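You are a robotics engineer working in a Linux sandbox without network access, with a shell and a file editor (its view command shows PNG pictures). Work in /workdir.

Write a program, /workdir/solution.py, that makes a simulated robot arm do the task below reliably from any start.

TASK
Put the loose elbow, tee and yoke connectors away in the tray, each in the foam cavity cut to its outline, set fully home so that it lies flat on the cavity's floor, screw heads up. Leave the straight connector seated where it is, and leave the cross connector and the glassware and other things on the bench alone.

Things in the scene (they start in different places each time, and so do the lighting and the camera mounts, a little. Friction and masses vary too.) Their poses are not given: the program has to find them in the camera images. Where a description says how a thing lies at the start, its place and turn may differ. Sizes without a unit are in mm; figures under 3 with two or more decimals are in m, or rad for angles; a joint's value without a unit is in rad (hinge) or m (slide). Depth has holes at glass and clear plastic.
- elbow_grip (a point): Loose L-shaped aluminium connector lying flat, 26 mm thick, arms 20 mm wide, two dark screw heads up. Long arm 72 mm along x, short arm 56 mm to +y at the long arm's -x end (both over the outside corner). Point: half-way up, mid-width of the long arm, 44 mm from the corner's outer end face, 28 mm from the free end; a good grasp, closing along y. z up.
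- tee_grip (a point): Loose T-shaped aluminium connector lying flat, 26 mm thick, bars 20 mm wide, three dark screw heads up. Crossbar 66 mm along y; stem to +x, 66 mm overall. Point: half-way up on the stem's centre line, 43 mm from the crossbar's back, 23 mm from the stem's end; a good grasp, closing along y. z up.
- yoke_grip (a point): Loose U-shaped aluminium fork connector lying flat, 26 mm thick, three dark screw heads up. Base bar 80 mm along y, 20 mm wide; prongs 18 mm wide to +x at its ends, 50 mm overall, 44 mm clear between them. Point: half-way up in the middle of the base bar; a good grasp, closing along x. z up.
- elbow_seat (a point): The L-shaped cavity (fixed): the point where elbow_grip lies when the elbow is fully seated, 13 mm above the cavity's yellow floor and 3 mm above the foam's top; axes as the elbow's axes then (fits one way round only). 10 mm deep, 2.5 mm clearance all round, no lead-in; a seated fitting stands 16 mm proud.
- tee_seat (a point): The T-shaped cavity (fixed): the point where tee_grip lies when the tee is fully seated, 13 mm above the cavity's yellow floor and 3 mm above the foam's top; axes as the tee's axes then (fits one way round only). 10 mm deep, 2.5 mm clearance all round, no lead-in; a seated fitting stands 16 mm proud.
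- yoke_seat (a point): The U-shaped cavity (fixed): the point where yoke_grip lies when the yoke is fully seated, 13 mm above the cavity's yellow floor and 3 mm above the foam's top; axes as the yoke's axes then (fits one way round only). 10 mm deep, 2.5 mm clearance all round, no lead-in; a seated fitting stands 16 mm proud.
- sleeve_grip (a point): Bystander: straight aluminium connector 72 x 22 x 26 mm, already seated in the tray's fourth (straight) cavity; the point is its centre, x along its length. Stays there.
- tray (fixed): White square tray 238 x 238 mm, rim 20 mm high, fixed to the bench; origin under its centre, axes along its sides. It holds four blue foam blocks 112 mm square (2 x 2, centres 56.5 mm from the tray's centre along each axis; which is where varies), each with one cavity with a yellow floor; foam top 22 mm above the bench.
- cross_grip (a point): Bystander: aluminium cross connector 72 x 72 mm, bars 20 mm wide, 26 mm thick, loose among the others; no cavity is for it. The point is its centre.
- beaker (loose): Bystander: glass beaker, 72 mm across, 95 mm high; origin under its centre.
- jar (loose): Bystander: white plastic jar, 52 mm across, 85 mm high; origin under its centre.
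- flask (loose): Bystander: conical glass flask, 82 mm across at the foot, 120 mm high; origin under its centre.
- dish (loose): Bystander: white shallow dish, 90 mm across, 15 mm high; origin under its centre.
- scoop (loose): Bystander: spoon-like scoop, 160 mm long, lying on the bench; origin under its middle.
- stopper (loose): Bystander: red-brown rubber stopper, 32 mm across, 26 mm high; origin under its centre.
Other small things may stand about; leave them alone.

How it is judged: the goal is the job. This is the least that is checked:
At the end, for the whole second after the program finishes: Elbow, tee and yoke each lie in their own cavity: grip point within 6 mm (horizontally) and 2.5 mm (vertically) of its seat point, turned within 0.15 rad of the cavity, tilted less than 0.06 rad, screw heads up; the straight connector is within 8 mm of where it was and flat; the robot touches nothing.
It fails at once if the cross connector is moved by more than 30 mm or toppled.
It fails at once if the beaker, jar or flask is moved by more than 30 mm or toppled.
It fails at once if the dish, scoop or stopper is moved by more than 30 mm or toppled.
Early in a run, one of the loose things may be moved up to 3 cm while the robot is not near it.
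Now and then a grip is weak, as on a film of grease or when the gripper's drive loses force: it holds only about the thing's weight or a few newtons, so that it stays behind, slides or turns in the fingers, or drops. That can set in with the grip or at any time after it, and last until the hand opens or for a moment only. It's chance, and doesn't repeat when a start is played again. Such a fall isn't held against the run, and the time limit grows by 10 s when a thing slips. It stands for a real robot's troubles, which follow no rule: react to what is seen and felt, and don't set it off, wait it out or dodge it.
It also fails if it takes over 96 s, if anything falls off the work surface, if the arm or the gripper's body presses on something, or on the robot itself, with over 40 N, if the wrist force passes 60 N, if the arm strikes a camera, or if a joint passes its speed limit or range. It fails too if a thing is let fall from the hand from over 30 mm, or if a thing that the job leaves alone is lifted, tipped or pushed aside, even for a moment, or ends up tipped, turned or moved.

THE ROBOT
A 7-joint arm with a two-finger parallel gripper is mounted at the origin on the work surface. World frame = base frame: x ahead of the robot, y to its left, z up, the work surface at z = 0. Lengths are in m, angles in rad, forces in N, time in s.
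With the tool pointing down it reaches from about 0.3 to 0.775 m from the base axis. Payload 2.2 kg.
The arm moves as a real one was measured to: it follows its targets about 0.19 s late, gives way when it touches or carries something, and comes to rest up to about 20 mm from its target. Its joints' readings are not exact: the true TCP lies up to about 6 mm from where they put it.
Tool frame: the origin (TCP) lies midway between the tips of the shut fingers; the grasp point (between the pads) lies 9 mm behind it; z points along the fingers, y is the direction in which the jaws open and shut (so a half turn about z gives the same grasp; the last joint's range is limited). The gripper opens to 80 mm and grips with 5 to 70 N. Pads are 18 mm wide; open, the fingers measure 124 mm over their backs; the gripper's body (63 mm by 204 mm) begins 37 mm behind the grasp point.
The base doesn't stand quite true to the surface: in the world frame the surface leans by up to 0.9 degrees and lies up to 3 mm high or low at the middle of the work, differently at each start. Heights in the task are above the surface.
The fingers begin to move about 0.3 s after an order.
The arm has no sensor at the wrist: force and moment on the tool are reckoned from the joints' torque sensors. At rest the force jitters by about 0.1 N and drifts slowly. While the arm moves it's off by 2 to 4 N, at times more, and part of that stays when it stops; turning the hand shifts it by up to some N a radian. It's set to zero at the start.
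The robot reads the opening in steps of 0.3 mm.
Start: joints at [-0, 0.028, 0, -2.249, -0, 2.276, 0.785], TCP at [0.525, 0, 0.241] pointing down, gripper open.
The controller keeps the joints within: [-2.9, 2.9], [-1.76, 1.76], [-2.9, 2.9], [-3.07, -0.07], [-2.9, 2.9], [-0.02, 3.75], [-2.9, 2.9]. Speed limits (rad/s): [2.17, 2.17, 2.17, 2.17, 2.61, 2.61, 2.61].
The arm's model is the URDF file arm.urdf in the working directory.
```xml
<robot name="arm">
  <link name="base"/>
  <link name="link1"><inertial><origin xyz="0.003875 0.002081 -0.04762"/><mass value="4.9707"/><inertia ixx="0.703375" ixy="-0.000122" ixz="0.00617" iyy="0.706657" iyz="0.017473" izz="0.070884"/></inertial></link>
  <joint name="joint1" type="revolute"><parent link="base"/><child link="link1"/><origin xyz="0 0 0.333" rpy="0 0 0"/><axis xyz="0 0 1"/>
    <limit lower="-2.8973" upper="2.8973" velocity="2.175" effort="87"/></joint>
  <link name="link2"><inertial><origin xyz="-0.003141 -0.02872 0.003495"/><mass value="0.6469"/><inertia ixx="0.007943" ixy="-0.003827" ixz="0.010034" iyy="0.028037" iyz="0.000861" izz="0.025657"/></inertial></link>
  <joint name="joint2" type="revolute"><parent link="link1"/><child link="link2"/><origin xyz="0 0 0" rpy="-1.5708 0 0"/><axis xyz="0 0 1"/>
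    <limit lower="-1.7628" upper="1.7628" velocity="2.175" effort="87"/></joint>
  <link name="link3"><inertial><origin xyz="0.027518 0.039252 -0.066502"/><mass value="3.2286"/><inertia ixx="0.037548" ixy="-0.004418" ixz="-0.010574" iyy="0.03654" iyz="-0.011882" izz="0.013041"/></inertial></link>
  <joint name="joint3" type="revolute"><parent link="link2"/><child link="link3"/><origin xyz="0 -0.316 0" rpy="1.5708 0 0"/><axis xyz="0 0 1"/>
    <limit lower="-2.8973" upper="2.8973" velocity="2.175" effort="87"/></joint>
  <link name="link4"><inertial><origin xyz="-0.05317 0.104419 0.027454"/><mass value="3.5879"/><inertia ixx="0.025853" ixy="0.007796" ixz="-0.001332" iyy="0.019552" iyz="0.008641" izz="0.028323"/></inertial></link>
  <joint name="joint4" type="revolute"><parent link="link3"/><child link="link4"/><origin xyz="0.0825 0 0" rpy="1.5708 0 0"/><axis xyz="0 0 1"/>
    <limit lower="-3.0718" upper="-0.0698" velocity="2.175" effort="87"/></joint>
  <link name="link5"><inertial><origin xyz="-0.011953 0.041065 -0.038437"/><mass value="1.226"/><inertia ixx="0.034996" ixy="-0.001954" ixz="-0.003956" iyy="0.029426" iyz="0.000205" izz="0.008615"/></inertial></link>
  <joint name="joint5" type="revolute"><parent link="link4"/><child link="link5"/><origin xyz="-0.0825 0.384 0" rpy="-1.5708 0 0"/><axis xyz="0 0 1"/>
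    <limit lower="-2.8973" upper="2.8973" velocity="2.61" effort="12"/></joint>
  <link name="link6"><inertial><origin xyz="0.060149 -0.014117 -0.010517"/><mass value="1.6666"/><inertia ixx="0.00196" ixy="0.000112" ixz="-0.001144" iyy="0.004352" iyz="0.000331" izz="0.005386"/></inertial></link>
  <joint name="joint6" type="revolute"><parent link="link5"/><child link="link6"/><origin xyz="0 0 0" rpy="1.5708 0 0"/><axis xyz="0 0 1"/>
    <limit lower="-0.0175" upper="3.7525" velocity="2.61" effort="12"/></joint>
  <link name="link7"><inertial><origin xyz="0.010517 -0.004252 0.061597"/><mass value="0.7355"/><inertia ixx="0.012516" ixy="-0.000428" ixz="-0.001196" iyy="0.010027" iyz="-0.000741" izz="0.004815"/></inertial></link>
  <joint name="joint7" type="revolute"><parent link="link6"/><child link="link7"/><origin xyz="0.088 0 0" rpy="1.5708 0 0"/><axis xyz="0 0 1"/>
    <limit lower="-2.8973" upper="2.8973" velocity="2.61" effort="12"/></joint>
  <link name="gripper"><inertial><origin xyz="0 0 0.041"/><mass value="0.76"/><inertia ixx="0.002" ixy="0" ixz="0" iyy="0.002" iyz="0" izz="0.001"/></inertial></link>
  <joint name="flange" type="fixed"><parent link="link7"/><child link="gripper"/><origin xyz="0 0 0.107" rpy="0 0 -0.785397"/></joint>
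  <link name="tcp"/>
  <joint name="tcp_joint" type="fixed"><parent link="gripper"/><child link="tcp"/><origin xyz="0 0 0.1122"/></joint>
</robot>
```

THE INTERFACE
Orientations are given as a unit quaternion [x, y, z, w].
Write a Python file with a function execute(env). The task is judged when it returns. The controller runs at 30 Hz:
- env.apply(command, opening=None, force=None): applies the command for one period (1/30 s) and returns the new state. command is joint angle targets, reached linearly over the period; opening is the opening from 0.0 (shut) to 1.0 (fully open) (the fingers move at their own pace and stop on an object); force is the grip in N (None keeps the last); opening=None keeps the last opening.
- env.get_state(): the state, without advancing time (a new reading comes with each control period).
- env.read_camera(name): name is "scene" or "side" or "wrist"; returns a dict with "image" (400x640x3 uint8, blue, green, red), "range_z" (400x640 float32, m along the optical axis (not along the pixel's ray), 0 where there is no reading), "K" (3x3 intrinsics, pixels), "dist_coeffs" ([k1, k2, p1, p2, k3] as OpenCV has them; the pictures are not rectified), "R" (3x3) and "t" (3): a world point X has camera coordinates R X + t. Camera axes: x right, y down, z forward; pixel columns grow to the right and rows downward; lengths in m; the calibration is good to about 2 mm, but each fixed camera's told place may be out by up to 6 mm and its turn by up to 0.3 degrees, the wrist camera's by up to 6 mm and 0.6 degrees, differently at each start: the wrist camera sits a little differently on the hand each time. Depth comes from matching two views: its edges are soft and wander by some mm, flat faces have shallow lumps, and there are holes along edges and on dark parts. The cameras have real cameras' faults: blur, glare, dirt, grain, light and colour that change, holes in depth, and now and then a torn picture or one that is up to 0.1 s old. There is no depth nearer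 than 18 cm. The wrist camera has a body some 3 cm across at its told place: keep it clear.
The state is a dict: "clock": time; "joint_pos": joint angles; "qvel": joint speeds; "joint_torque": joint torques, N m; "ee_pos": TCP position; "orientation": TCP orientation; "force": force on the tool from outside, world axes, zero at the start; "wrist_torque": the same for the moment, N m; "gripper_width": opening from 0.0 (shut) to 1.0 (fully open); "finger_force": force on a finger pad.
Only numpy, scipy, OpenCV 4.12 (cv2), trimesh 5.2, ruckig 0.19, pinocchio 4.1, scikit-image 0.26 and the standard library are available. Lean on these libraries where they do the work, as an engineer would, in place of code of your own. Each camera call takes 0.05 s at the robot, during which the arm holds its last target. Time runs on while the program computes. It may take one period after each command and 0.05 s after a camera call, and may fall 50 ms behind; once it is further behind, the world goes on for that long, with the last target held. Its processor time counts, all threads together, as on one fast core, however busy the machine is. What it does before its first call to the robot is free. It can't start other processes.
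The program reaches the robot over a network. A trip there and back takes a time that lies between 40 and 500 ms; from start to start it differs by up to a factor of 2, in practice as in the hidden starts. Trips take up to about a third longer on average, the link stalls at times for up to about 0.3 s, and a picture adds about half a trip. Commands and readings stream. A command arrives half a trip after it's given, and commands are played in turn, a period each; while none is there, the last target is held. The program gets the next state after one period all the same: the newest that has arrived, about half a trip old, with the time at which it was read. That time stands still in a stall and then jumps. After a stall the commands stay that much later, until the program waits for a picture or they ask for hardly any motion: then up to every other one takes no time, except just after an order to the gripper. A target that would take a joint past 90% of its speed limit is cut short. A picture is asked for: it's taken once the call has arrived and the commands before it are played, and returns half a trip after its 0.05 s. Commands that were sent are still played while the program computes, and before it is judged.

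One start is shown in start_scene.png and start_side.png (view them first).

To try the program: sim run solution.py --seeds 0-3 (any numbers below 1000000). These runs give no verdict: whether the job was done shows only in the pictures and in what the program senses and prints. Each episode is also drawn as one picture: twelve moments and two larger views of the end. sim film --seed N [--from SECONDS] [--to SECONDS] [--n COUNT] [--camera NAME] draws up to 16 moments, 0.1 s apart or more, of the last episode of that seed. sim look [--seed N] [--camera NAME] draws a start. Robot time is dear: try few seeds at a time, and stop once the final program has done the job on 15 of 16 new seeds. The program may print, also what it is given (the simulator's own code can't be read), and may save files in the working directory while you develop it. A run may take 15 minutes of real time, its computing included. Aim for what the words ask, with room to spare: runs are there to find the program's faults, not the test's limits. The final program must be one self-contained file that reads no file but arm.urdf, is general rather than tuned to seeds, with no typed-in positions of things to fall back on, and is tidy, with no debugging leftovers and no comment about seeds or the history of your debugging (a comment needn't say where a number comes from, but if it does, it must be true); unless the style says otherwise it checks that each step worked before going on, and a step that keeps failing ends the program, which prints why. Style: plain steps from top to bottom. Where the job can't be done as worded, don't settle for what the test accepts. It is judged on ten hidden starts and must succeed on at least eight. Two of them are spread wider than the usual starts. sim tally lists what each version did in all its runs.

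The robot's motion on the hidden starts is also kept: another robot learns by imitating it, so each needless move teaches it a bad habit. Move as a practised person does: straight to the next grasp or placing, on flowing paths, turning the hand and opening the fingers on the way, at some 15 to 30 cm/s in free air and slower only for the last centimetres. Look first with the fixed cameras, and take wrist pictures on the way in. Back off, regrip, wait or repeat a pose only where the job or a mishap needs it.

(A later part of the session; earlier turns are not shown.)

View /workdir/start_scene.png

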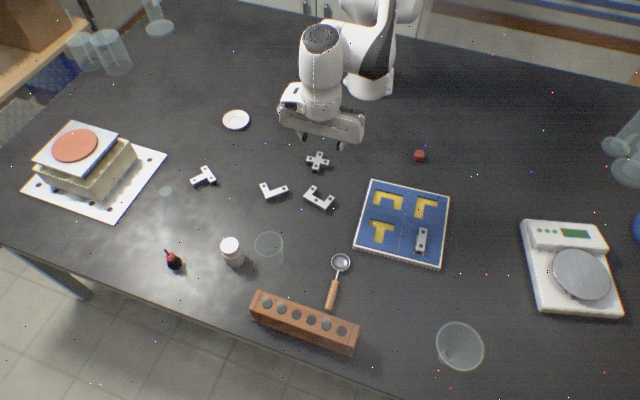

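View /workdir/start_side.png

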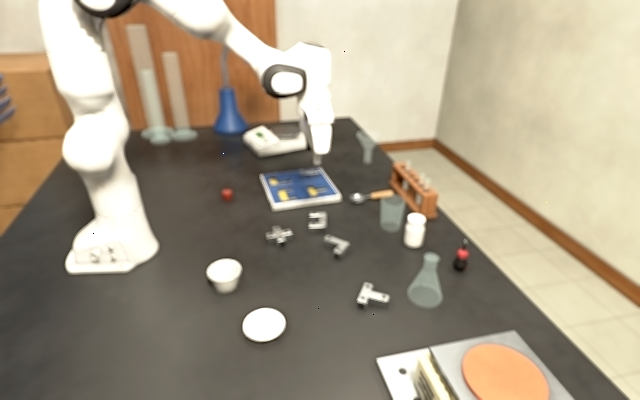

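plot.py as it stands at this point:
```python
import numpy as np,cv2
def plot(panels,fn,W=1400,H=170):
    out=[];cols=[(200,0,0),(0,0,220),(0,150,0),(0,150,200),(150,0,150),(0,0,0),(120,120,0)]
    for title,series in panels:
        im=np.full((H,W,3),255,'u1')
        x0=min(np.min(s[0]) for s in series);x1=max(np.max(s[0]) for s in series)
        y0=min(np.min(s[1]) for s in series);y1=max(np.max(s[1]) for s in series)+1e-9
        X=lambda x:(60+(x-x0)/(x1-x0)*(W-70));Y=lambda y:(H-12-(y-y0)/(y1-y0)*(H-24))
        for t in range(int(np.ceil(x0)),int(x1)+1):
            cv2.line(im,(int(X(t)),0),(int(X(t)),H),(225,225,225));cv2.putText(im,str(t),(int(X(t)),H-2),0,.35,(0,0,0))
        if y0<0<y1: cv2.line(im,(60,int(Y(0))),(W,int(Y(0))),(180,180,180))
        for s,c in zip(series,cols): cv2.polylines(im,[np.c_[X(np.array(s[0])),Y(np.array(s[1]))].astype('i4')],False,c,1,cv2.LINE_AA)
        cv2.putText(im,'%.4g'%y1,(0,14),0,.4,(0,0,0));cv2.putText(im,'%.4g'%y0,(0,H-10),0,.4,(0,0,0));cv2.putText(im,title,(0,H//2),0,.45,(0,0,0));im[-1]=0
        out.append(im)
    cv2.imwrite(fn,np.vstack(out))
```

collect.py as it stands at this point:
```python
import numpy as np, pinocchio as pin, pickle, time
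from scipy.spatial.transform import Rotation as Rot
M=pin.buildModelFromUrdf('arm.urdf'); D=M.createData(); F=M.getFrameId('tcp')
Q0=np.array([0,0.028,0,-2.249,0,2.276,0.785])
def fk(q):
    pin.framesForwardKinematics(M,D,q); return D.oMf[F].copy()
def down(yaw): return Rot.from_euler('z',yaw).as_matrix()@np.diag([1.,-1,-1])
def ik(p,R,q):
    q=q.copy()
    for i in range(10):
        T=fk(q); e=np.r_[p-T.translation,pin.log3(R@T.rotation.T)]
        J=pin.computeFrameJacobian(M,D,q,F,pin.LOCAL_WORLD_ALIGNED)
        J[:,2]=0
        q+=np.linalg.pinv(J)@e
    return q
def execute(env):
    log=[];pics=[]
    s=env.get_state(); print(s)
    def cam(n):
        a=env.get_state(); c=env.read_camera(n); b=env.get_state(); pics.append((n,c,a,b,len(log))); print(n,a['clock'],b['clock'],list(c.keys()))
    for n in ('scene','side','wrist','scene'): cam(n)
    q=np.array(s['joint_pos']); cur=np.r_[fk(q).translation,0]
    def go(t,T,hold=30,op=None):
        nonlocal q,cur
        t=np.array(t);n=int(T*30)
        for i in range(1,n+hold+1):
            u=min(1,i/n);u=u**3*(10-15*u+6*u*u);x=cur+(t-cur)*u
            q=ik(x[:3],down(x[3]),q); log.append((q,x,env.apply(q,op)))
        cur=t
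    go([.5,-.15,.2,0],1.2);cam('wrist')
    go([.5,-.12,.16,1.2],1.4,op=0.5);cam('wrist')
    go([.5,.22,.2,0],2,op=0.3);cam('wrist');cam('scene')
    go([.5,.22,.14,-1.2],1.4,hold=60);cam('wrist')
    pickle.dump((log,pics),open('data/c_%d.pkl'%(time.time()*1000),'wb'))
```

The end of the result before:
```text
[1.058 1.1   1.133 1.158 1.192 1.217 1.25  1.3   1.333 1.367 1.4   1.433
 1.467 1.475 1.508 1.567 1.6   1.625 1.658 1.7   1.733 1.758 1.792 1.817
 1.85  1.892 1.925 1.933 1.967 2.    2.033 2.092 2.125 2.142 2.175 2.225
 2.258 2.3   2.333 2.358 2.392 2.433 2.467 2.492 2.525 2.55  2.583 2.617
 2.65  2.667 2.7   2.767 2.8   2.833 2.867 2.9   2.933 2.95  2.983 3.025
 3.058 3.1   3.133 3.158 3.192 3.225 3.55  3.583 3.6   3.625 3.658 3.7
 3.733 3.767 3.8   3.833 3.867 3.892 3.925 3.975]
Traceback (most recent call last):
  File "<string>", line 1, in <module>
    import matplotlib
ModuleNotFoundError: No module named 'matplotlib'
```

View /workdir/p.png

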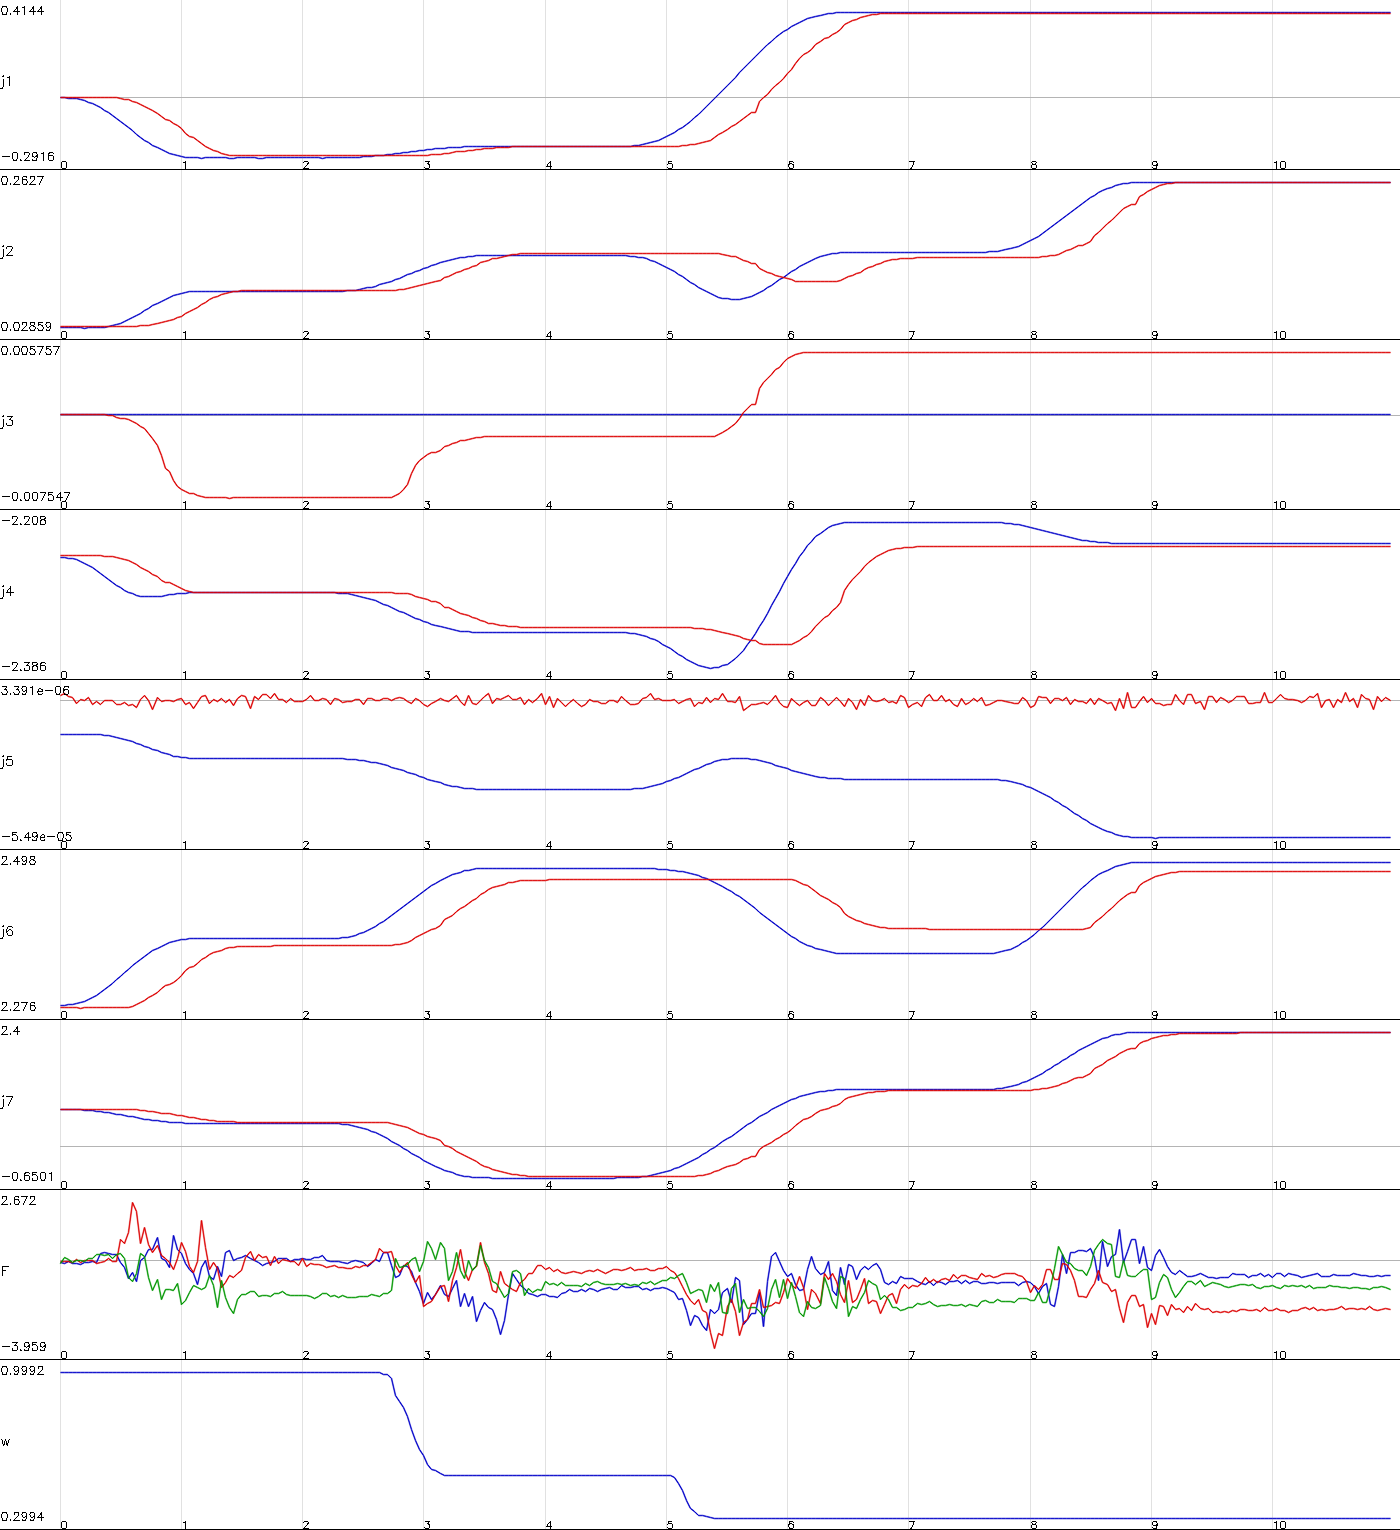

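```bash
cd /workdir; cat > ident.py <<'E'
import numpy as np, pinocchio as pin, pickle, time
from scipy.spatial.transform import Rotation as Rot
exec(open('collect.py').read().split('def execute')[0])
def execute(env):
    log=[];pics=[];rng=np.random.default_rng(0)
    def cam(n):
        a=env.get_state(); c=env.read_camera(n); b=env.get_state(); pics.append((n,c,a,b,len(log)))
    for n in ('scene','side','wrist'): cam(n)
    q=Q0.copy()
    def goq(t,T,hold,op=None):
        nonlocal q
        n=int(T*30);a=q.copy()
        for i in range(1,n+hold+1):
            u=min(1,i/n);u=u**3*(10-15*u+6*u*u);q=a+(t-a)*u
            log.append((q,None,env.apply(q,op)))
    for op in (.75,.55,.4,.25,0.):
        goq(q,.1,24,op);cam('wrist')
    for k in range(26):
        if k%2==0:
            p=np.array([rng.uniform(.38,.68),rng.uniform(-.3,.35),rng.uniform(.17,.22)])
            t=ik(p,down(rng.uniform(-1.2,1.2)),Q0)+rng.normal(0,[0,0,.05,0,.06,0,0])
            goq(t,2.2,15)
        else:
            goq(q+rng.choice([-1,1],7)*rng.uniform(.03,.08,7)*[1,.6,1,.6,1.3,1.3,2],2.6,15)
    pickle.dump((log,pics),open('data/id.pkl','wb'))
E
python - <<'E'
s=open('/workdir/ident.py').read().replace("exec(open('collect.py').read().split('def execute')[0])",open('/workdir/collect.py').read().split('def execute')[0])
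open('/workdir/ident.py','w').write(s)
E
sim run ident.py --seeds 5
```

```text
seed 5: ran (83.39 s)
  peaks (forces smoothed over 0.04 s; joint_speed as a share of its limit): {'wrist_N': 2.04, 'joint_speed': 0.68}
seed 5 drawn, picture: /workdir/pics/film_4_5.png
1 run
```

```bash
cd /workdir; cat > an3.py <<'E'
import pickle,numpy as np,cv2
from plot import plot
from collect import *
from scipy.interpolate import interp1d
np.set_printoptions(precision=4,suppress=True,linewidth=160)
log,pics=pickle.load(open('data/id.pkl','rb'))
i0=pics[-1][4];log=log[i0:]
q=np.array([l[0] for l in log]);m=np.array([l[2]['joint_pos'] for l in log]);v=np.array([l[2]['qvel'] for l in log]);c=np.array([l[2]['clock'] for l in log]);t=np.arange(len(q))/30
c-=c[0]
P=[('clk',[(t,c-t)])]
for j in range(7): P.append((f'j{j+1}',[(t,np.clip(interp1d(t,q[:,j],bounds_error=False,fill_value=(q[0,j],q[-1,j]))(c-.33)-m[:,j],-.06,.06)),(t,np.clip(v[:,j]*.3,-.04,.04))]))
plot(P,'p.png',W=1800)
rows=[]
for n,cc,a,b,i in pics[2:]:
    print(b['gripper_width'])
    im=cv2.convertScaleAbs(cc['image'][310:],alpha=1.6); z=(cc['range_z'][310:]==0).astype('u1')
    im=cv2.resize(im,None,fx=2.5,fy=2.5,interpolation=cv2.INTER_CUBIC);z=cv2.resize(z,None,fx=2.5,fy=2.5,interpolation=cv2.INTER_NEAREST)
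    cv2.drawContours(im,[k for k in cv2.findContours(z,cv2.RETR_LIST,1)[0] if len(k)>100],-1,(0,255,0),1);rows.append(im)
cv2.imwrite('f.png',np.vstack(rows))
E
python an3.py
```

View /workdir/p.png

View /workdir/f.png

```text
0.9991801242236025
0.7485714285714287
0.5500372670807454
0.40032298136645966
0.2506086956521739
0.006509316770186336
```

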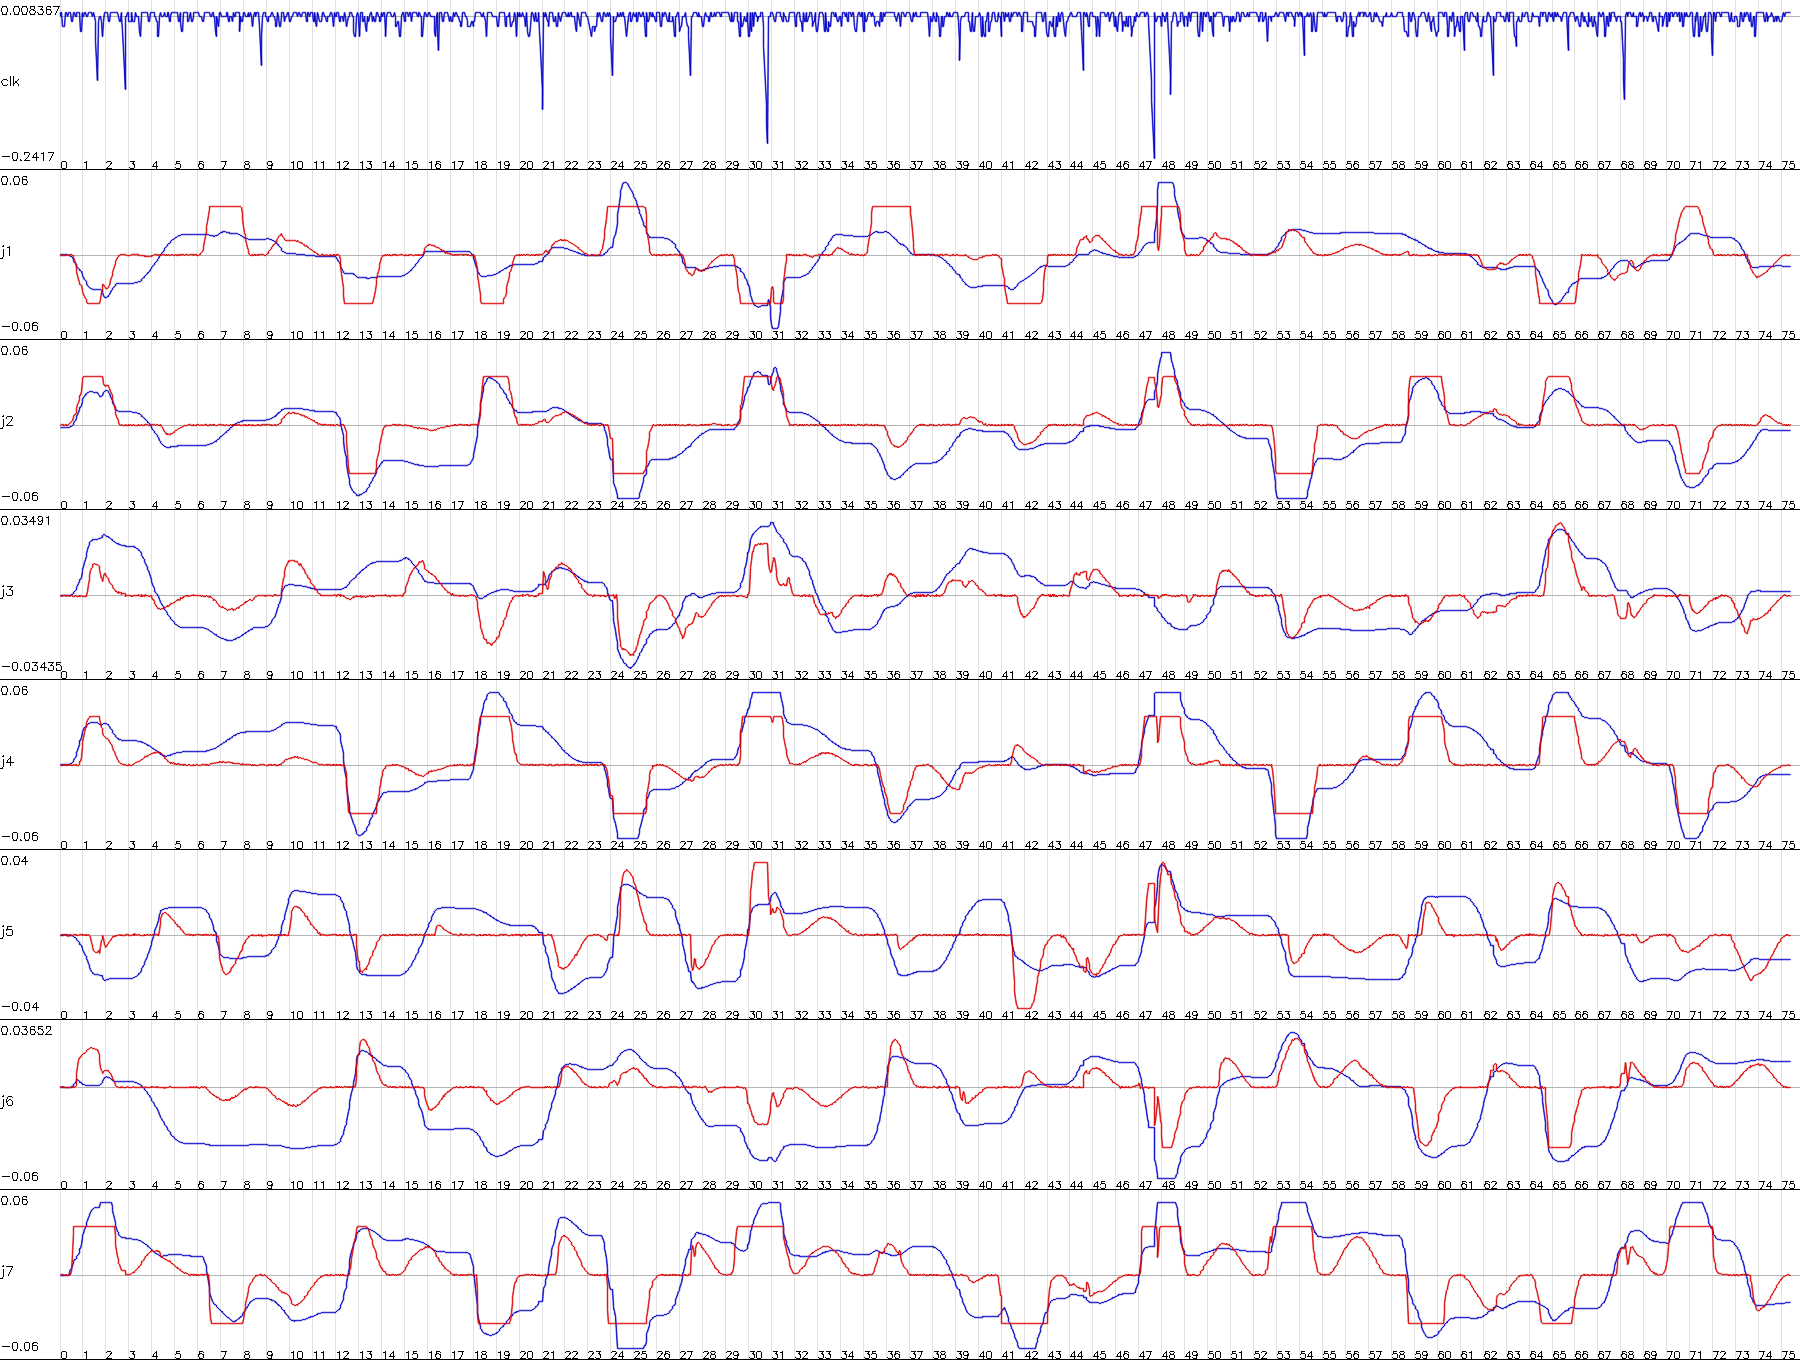

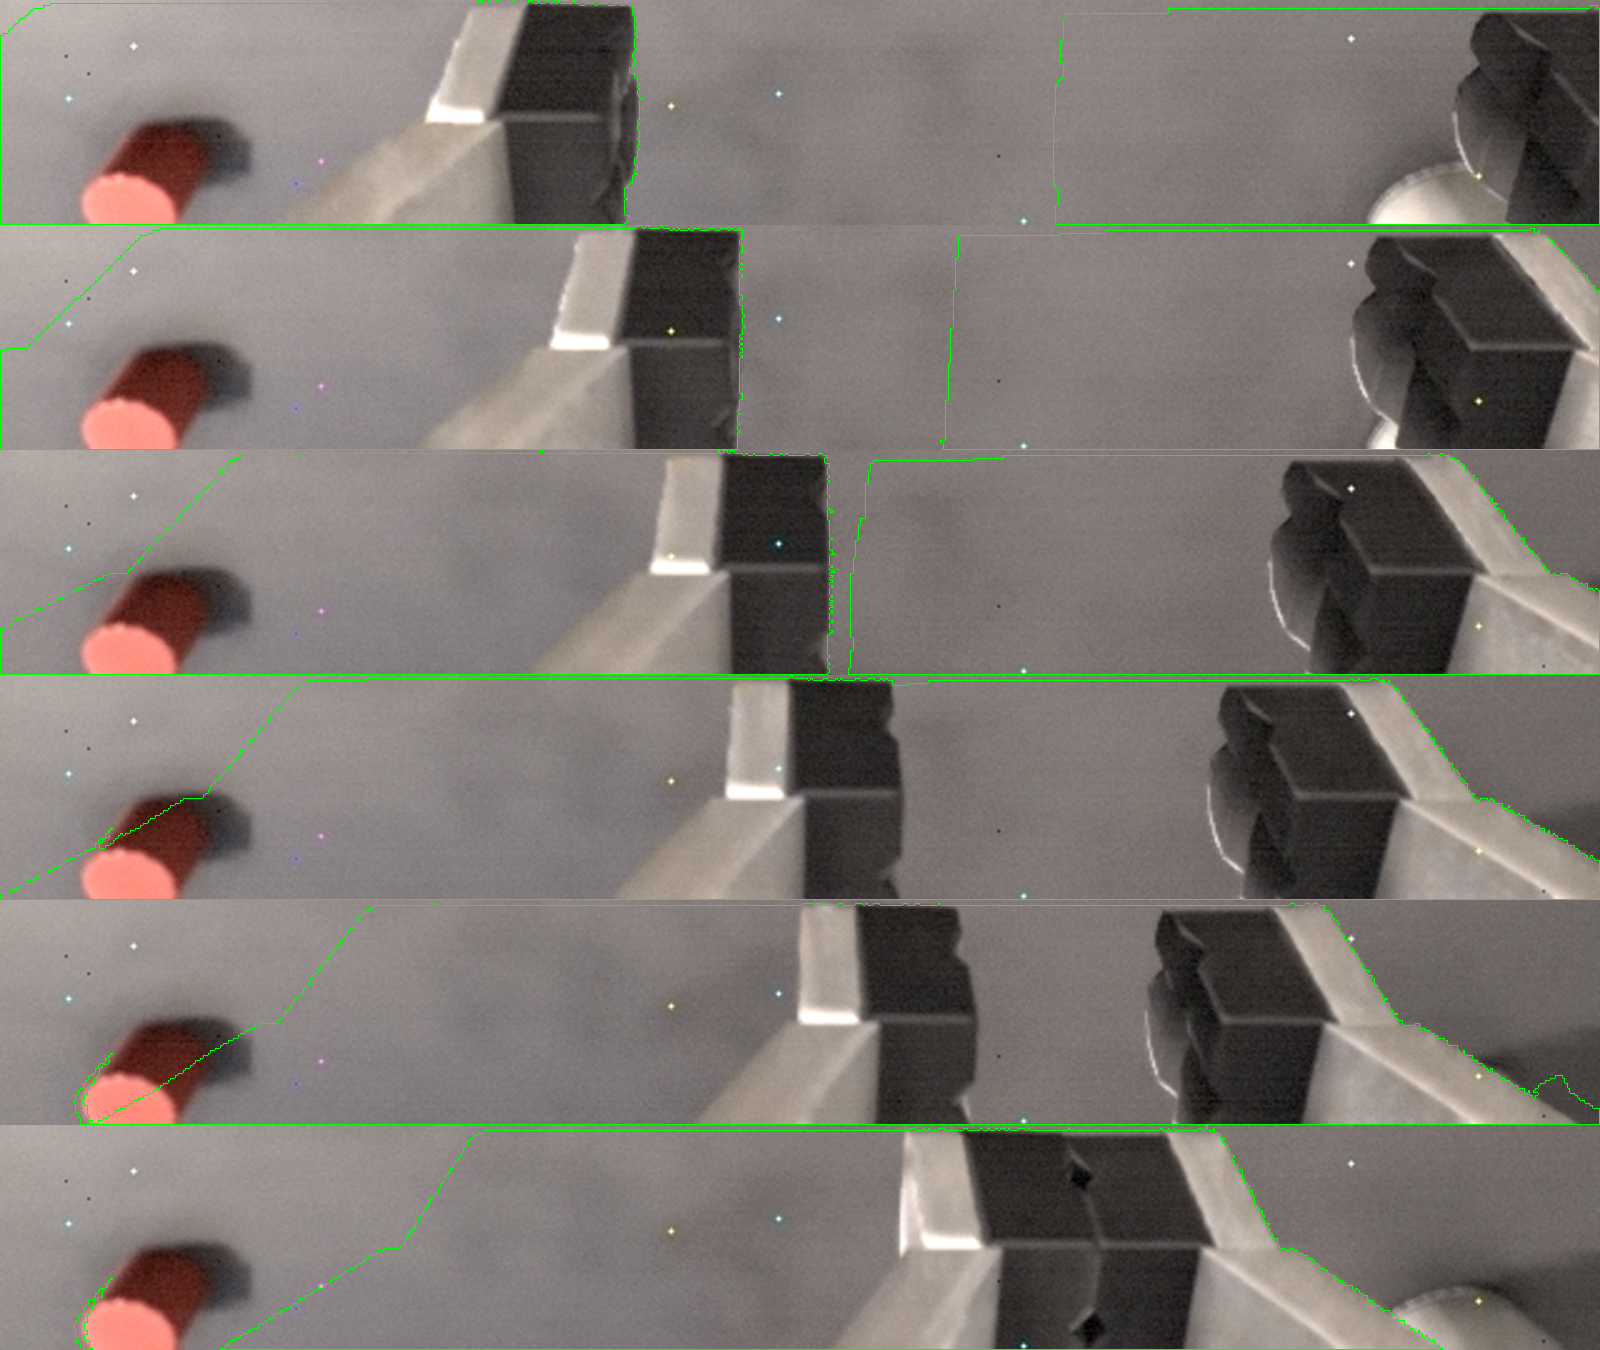

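```bash
cd /workdir; cat > fit.py <<'E'
import pickle,numpy as np
from plot import plot
from collect import *
from scipy.optimize import least_squares
from scipy.signal import savgol_filter
np.set_printoptions(precision=4,suppress=True,linewidth=160)
log,pics=pickle.load(open('data/id.pkl','rb'))
i0=pics[-1][4];log=log[i0:]
q=np.array([l[0] for l in log]);m=np.array([l[2]['joint_pos'] for l in log]);v=np.array([l[2]['qvel'] for l in log]);c=np.array([l[2]['clock'] for l in log]);t=np.arange(len(q))/30
tq=np.array([l[2]['joint_torque'] for l in log])
c-=c[0]
c,u=np.unique(c,return_index=True);m=m[u];v=v[u];tq=tq[u]
a=np.gradient(savgol_filter(v,7,2,axis=0),c,axis=0)
J=np.array([pin.computeFrameJacobian(M,D,x,F,pin.LOCAL_WORLD_ALIGNED) for x in m])
Z=np.array([fk(x).rotation[:,2] for x in m])
G=np.array([pin.computeGeneralizedGravity(M,D,x).copy() for x in m])
Ma=np.array([pin.rnea(M,D,x,y,z).copy() for x,y,z in zip(m,v,a)])-G
starts=np.cumsum([0]+[81,93]*13)/30
seg=np.clip(np.searchsorted(starts,c-.2)-1,0,25)
w=(np.abs(v)>.012)*(np.abs(v).max(1)<.35)[:,None]
def parts(p):
    Kq=np.r_[40,p[:6]];kt,kr,off=p[6:9];Fr=p[9:16];b=p[16:23];Bq=p[23:30];bt,br=p[30:32];lf=p[32:39];ms=p[39];d=p[40:]
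    e=np.stack([np.interp(c-d[seg],t,q[:,j]) for j in range(7)],1)-m
    Jw=J[:,3:];Jv=J[:,:3]+np.cross(Jw.transpose(0,2,1),-off*Z[:,None]).transpose(0,2,1)
    A=lambda Jx,x:np.einsum('nij,ni->nj',Jx,np.einsum('nij,nj->ni',Jx,x))
    tau=Kq*e+A(Jv,kt*e-bt*v)+A(Jw,kr*e-br*v)-Bq*v-b-ms*Ma
    return tau,(Fr+lf*np.abs(G))*np.sign(v)
def res(p):
    tau,f=parts(p);return np.r_[((tau-f)*w).ravel(),1e-2*(p[40:]-.17),1e-2*p[32:39]]
p=np.r_[30,50,25,35,25,10,400,15,.1122,np.ones(7)*.6,np.zeros(7),4,6,5,5,3,2,1,37,2,np.zeros(7),1,np.ones(26)*.17]
r=least_squares(res,p,loss='soft_l1',f_scale=.03,x_scale='jac',max_nfev=60);p=r.x
print('Kq',p[:6],'kx',p[6:9],'\nF',p[9:16],'\nb',p[16:23],'\nB',p[23:32],'\nlf',p[32:40],'\nd',p[40:])
tau,f=parts(p);print([np.median(np.abs((tau-f)[w[:,j],j])) for j in range(7)])
plot([(f'j{j+1}',[(c,np.clip(tau[:,j],-2.5,2.5)),(c,f[:,j]*(np.abs(v[:,j])>.008))]) for j in range(7)],'p.png',W=1800,H=200)
E
python fit.py
```

View /workdir/p.png

```text
Kq [ 0.072   0.4835  0.1317 -0.0462 -0.0024  0.0013] kx [-1.3049  0.0044  0.2046] 
F [ 0.281   0.0093  0.0038  0.0077  0.0023  0.0078 -0.0001] 
b [-0.1678  0.0044  0.0017 -0.0024 -0.0001 -0.0004  0.0001] 
B [ 4.3256  0.0252 -0.0004  0.0353 -0.0275 -0.0081 -0.0147 -0.3727  0.0144] 
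lf [-0.     -0.0003  0.     -0.0003 -0.0056 -0.0033  0.0797  0.0069] 
d [0.3891 0.2103 0.2946 0.1785 0.2501 0.239  0.2737 0.2959 0.2587 0.2247 0.3469 0.8086 0.2819 0.5257 0.3491 0.1951 0.4494 0.2038 0.7502 0.8553 0.221  0.212
 0.2731 0.1331 0.544  0.1913]
[np.float64(0.07451906385806595), np.float64(0.001587062911054872), np.float64(0.0022657744651156976), np.float64(0.001781840299226263), np.float64(0.0004271666022113371), np.float64(0.0002916033454192336), np.float64(0.00044871501095748603)]
```

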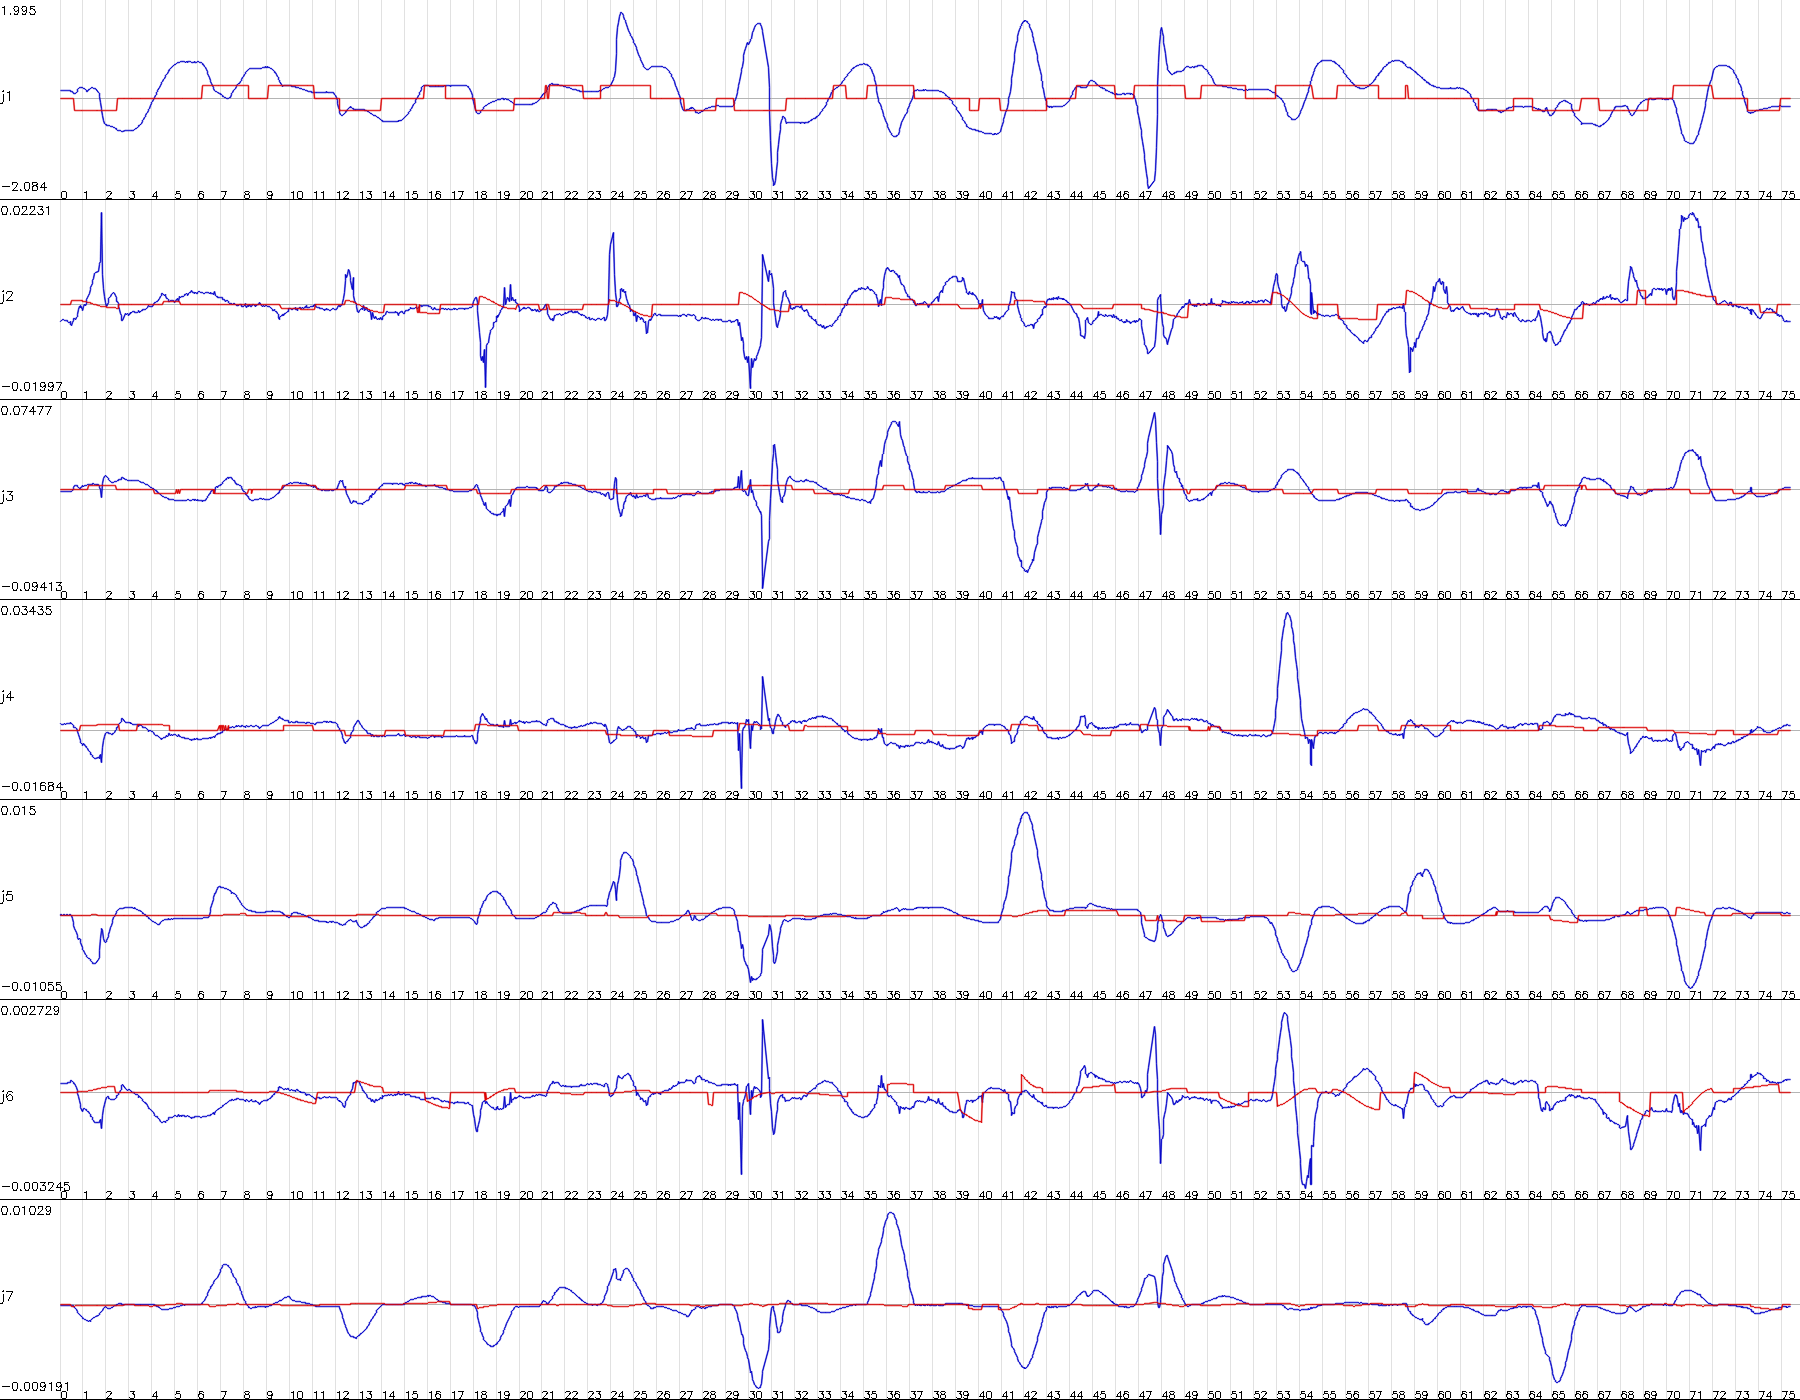

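```bash
cd /workdir; sed -i 's/((tau-f)\*w).ravel()/((tau-f)*w\/p[9:16]).ravel()/' fit.py; python fit.py
```

View /workdir/p.png

```text
Kq [33.6295 57.0185 -5.8697 13.2128 23.5592  2.9681] kx [214.9285   3.7171   0.1225] 
F [ 1.0715 10.1487  1.237  19.1937  0.589   2.9178  0.1753] 
b [-0.2925 -0.4589  0.1641  0.7775 -0.0178 -0.1739 -0.0145] 
B [ 3.1242  3.0212 -0.0259 -1.1071  1.3201  2.2068  0.1916 13.2207  0.4831] 
lf [-0.     -0.2575 -0.3004 -0.9154 -0.612  -1.0047 -3.5936  0.35  ] 
d [0.2314 0.1859 0.243  0.2343 0.2553 0.1904 0.2563 0.3595 0.2476 0.2142 0.3688 0.2331 0.261  0.1574 0.236  0.2657 0.4543 0.2447 0.2939 0.2332 0.231  0.2174
 0.2539 0.229  0.2587 0.2159]
[np.float64(0.12998633642658652), np.float64(0.41839522554615743), np.float64(0.08491486373557244), np.float64(0.45795462226744527), np.float64(0.021981992478766865), np.float64(0.04612905043050808), np.float64(0.009140093172230607)]
```

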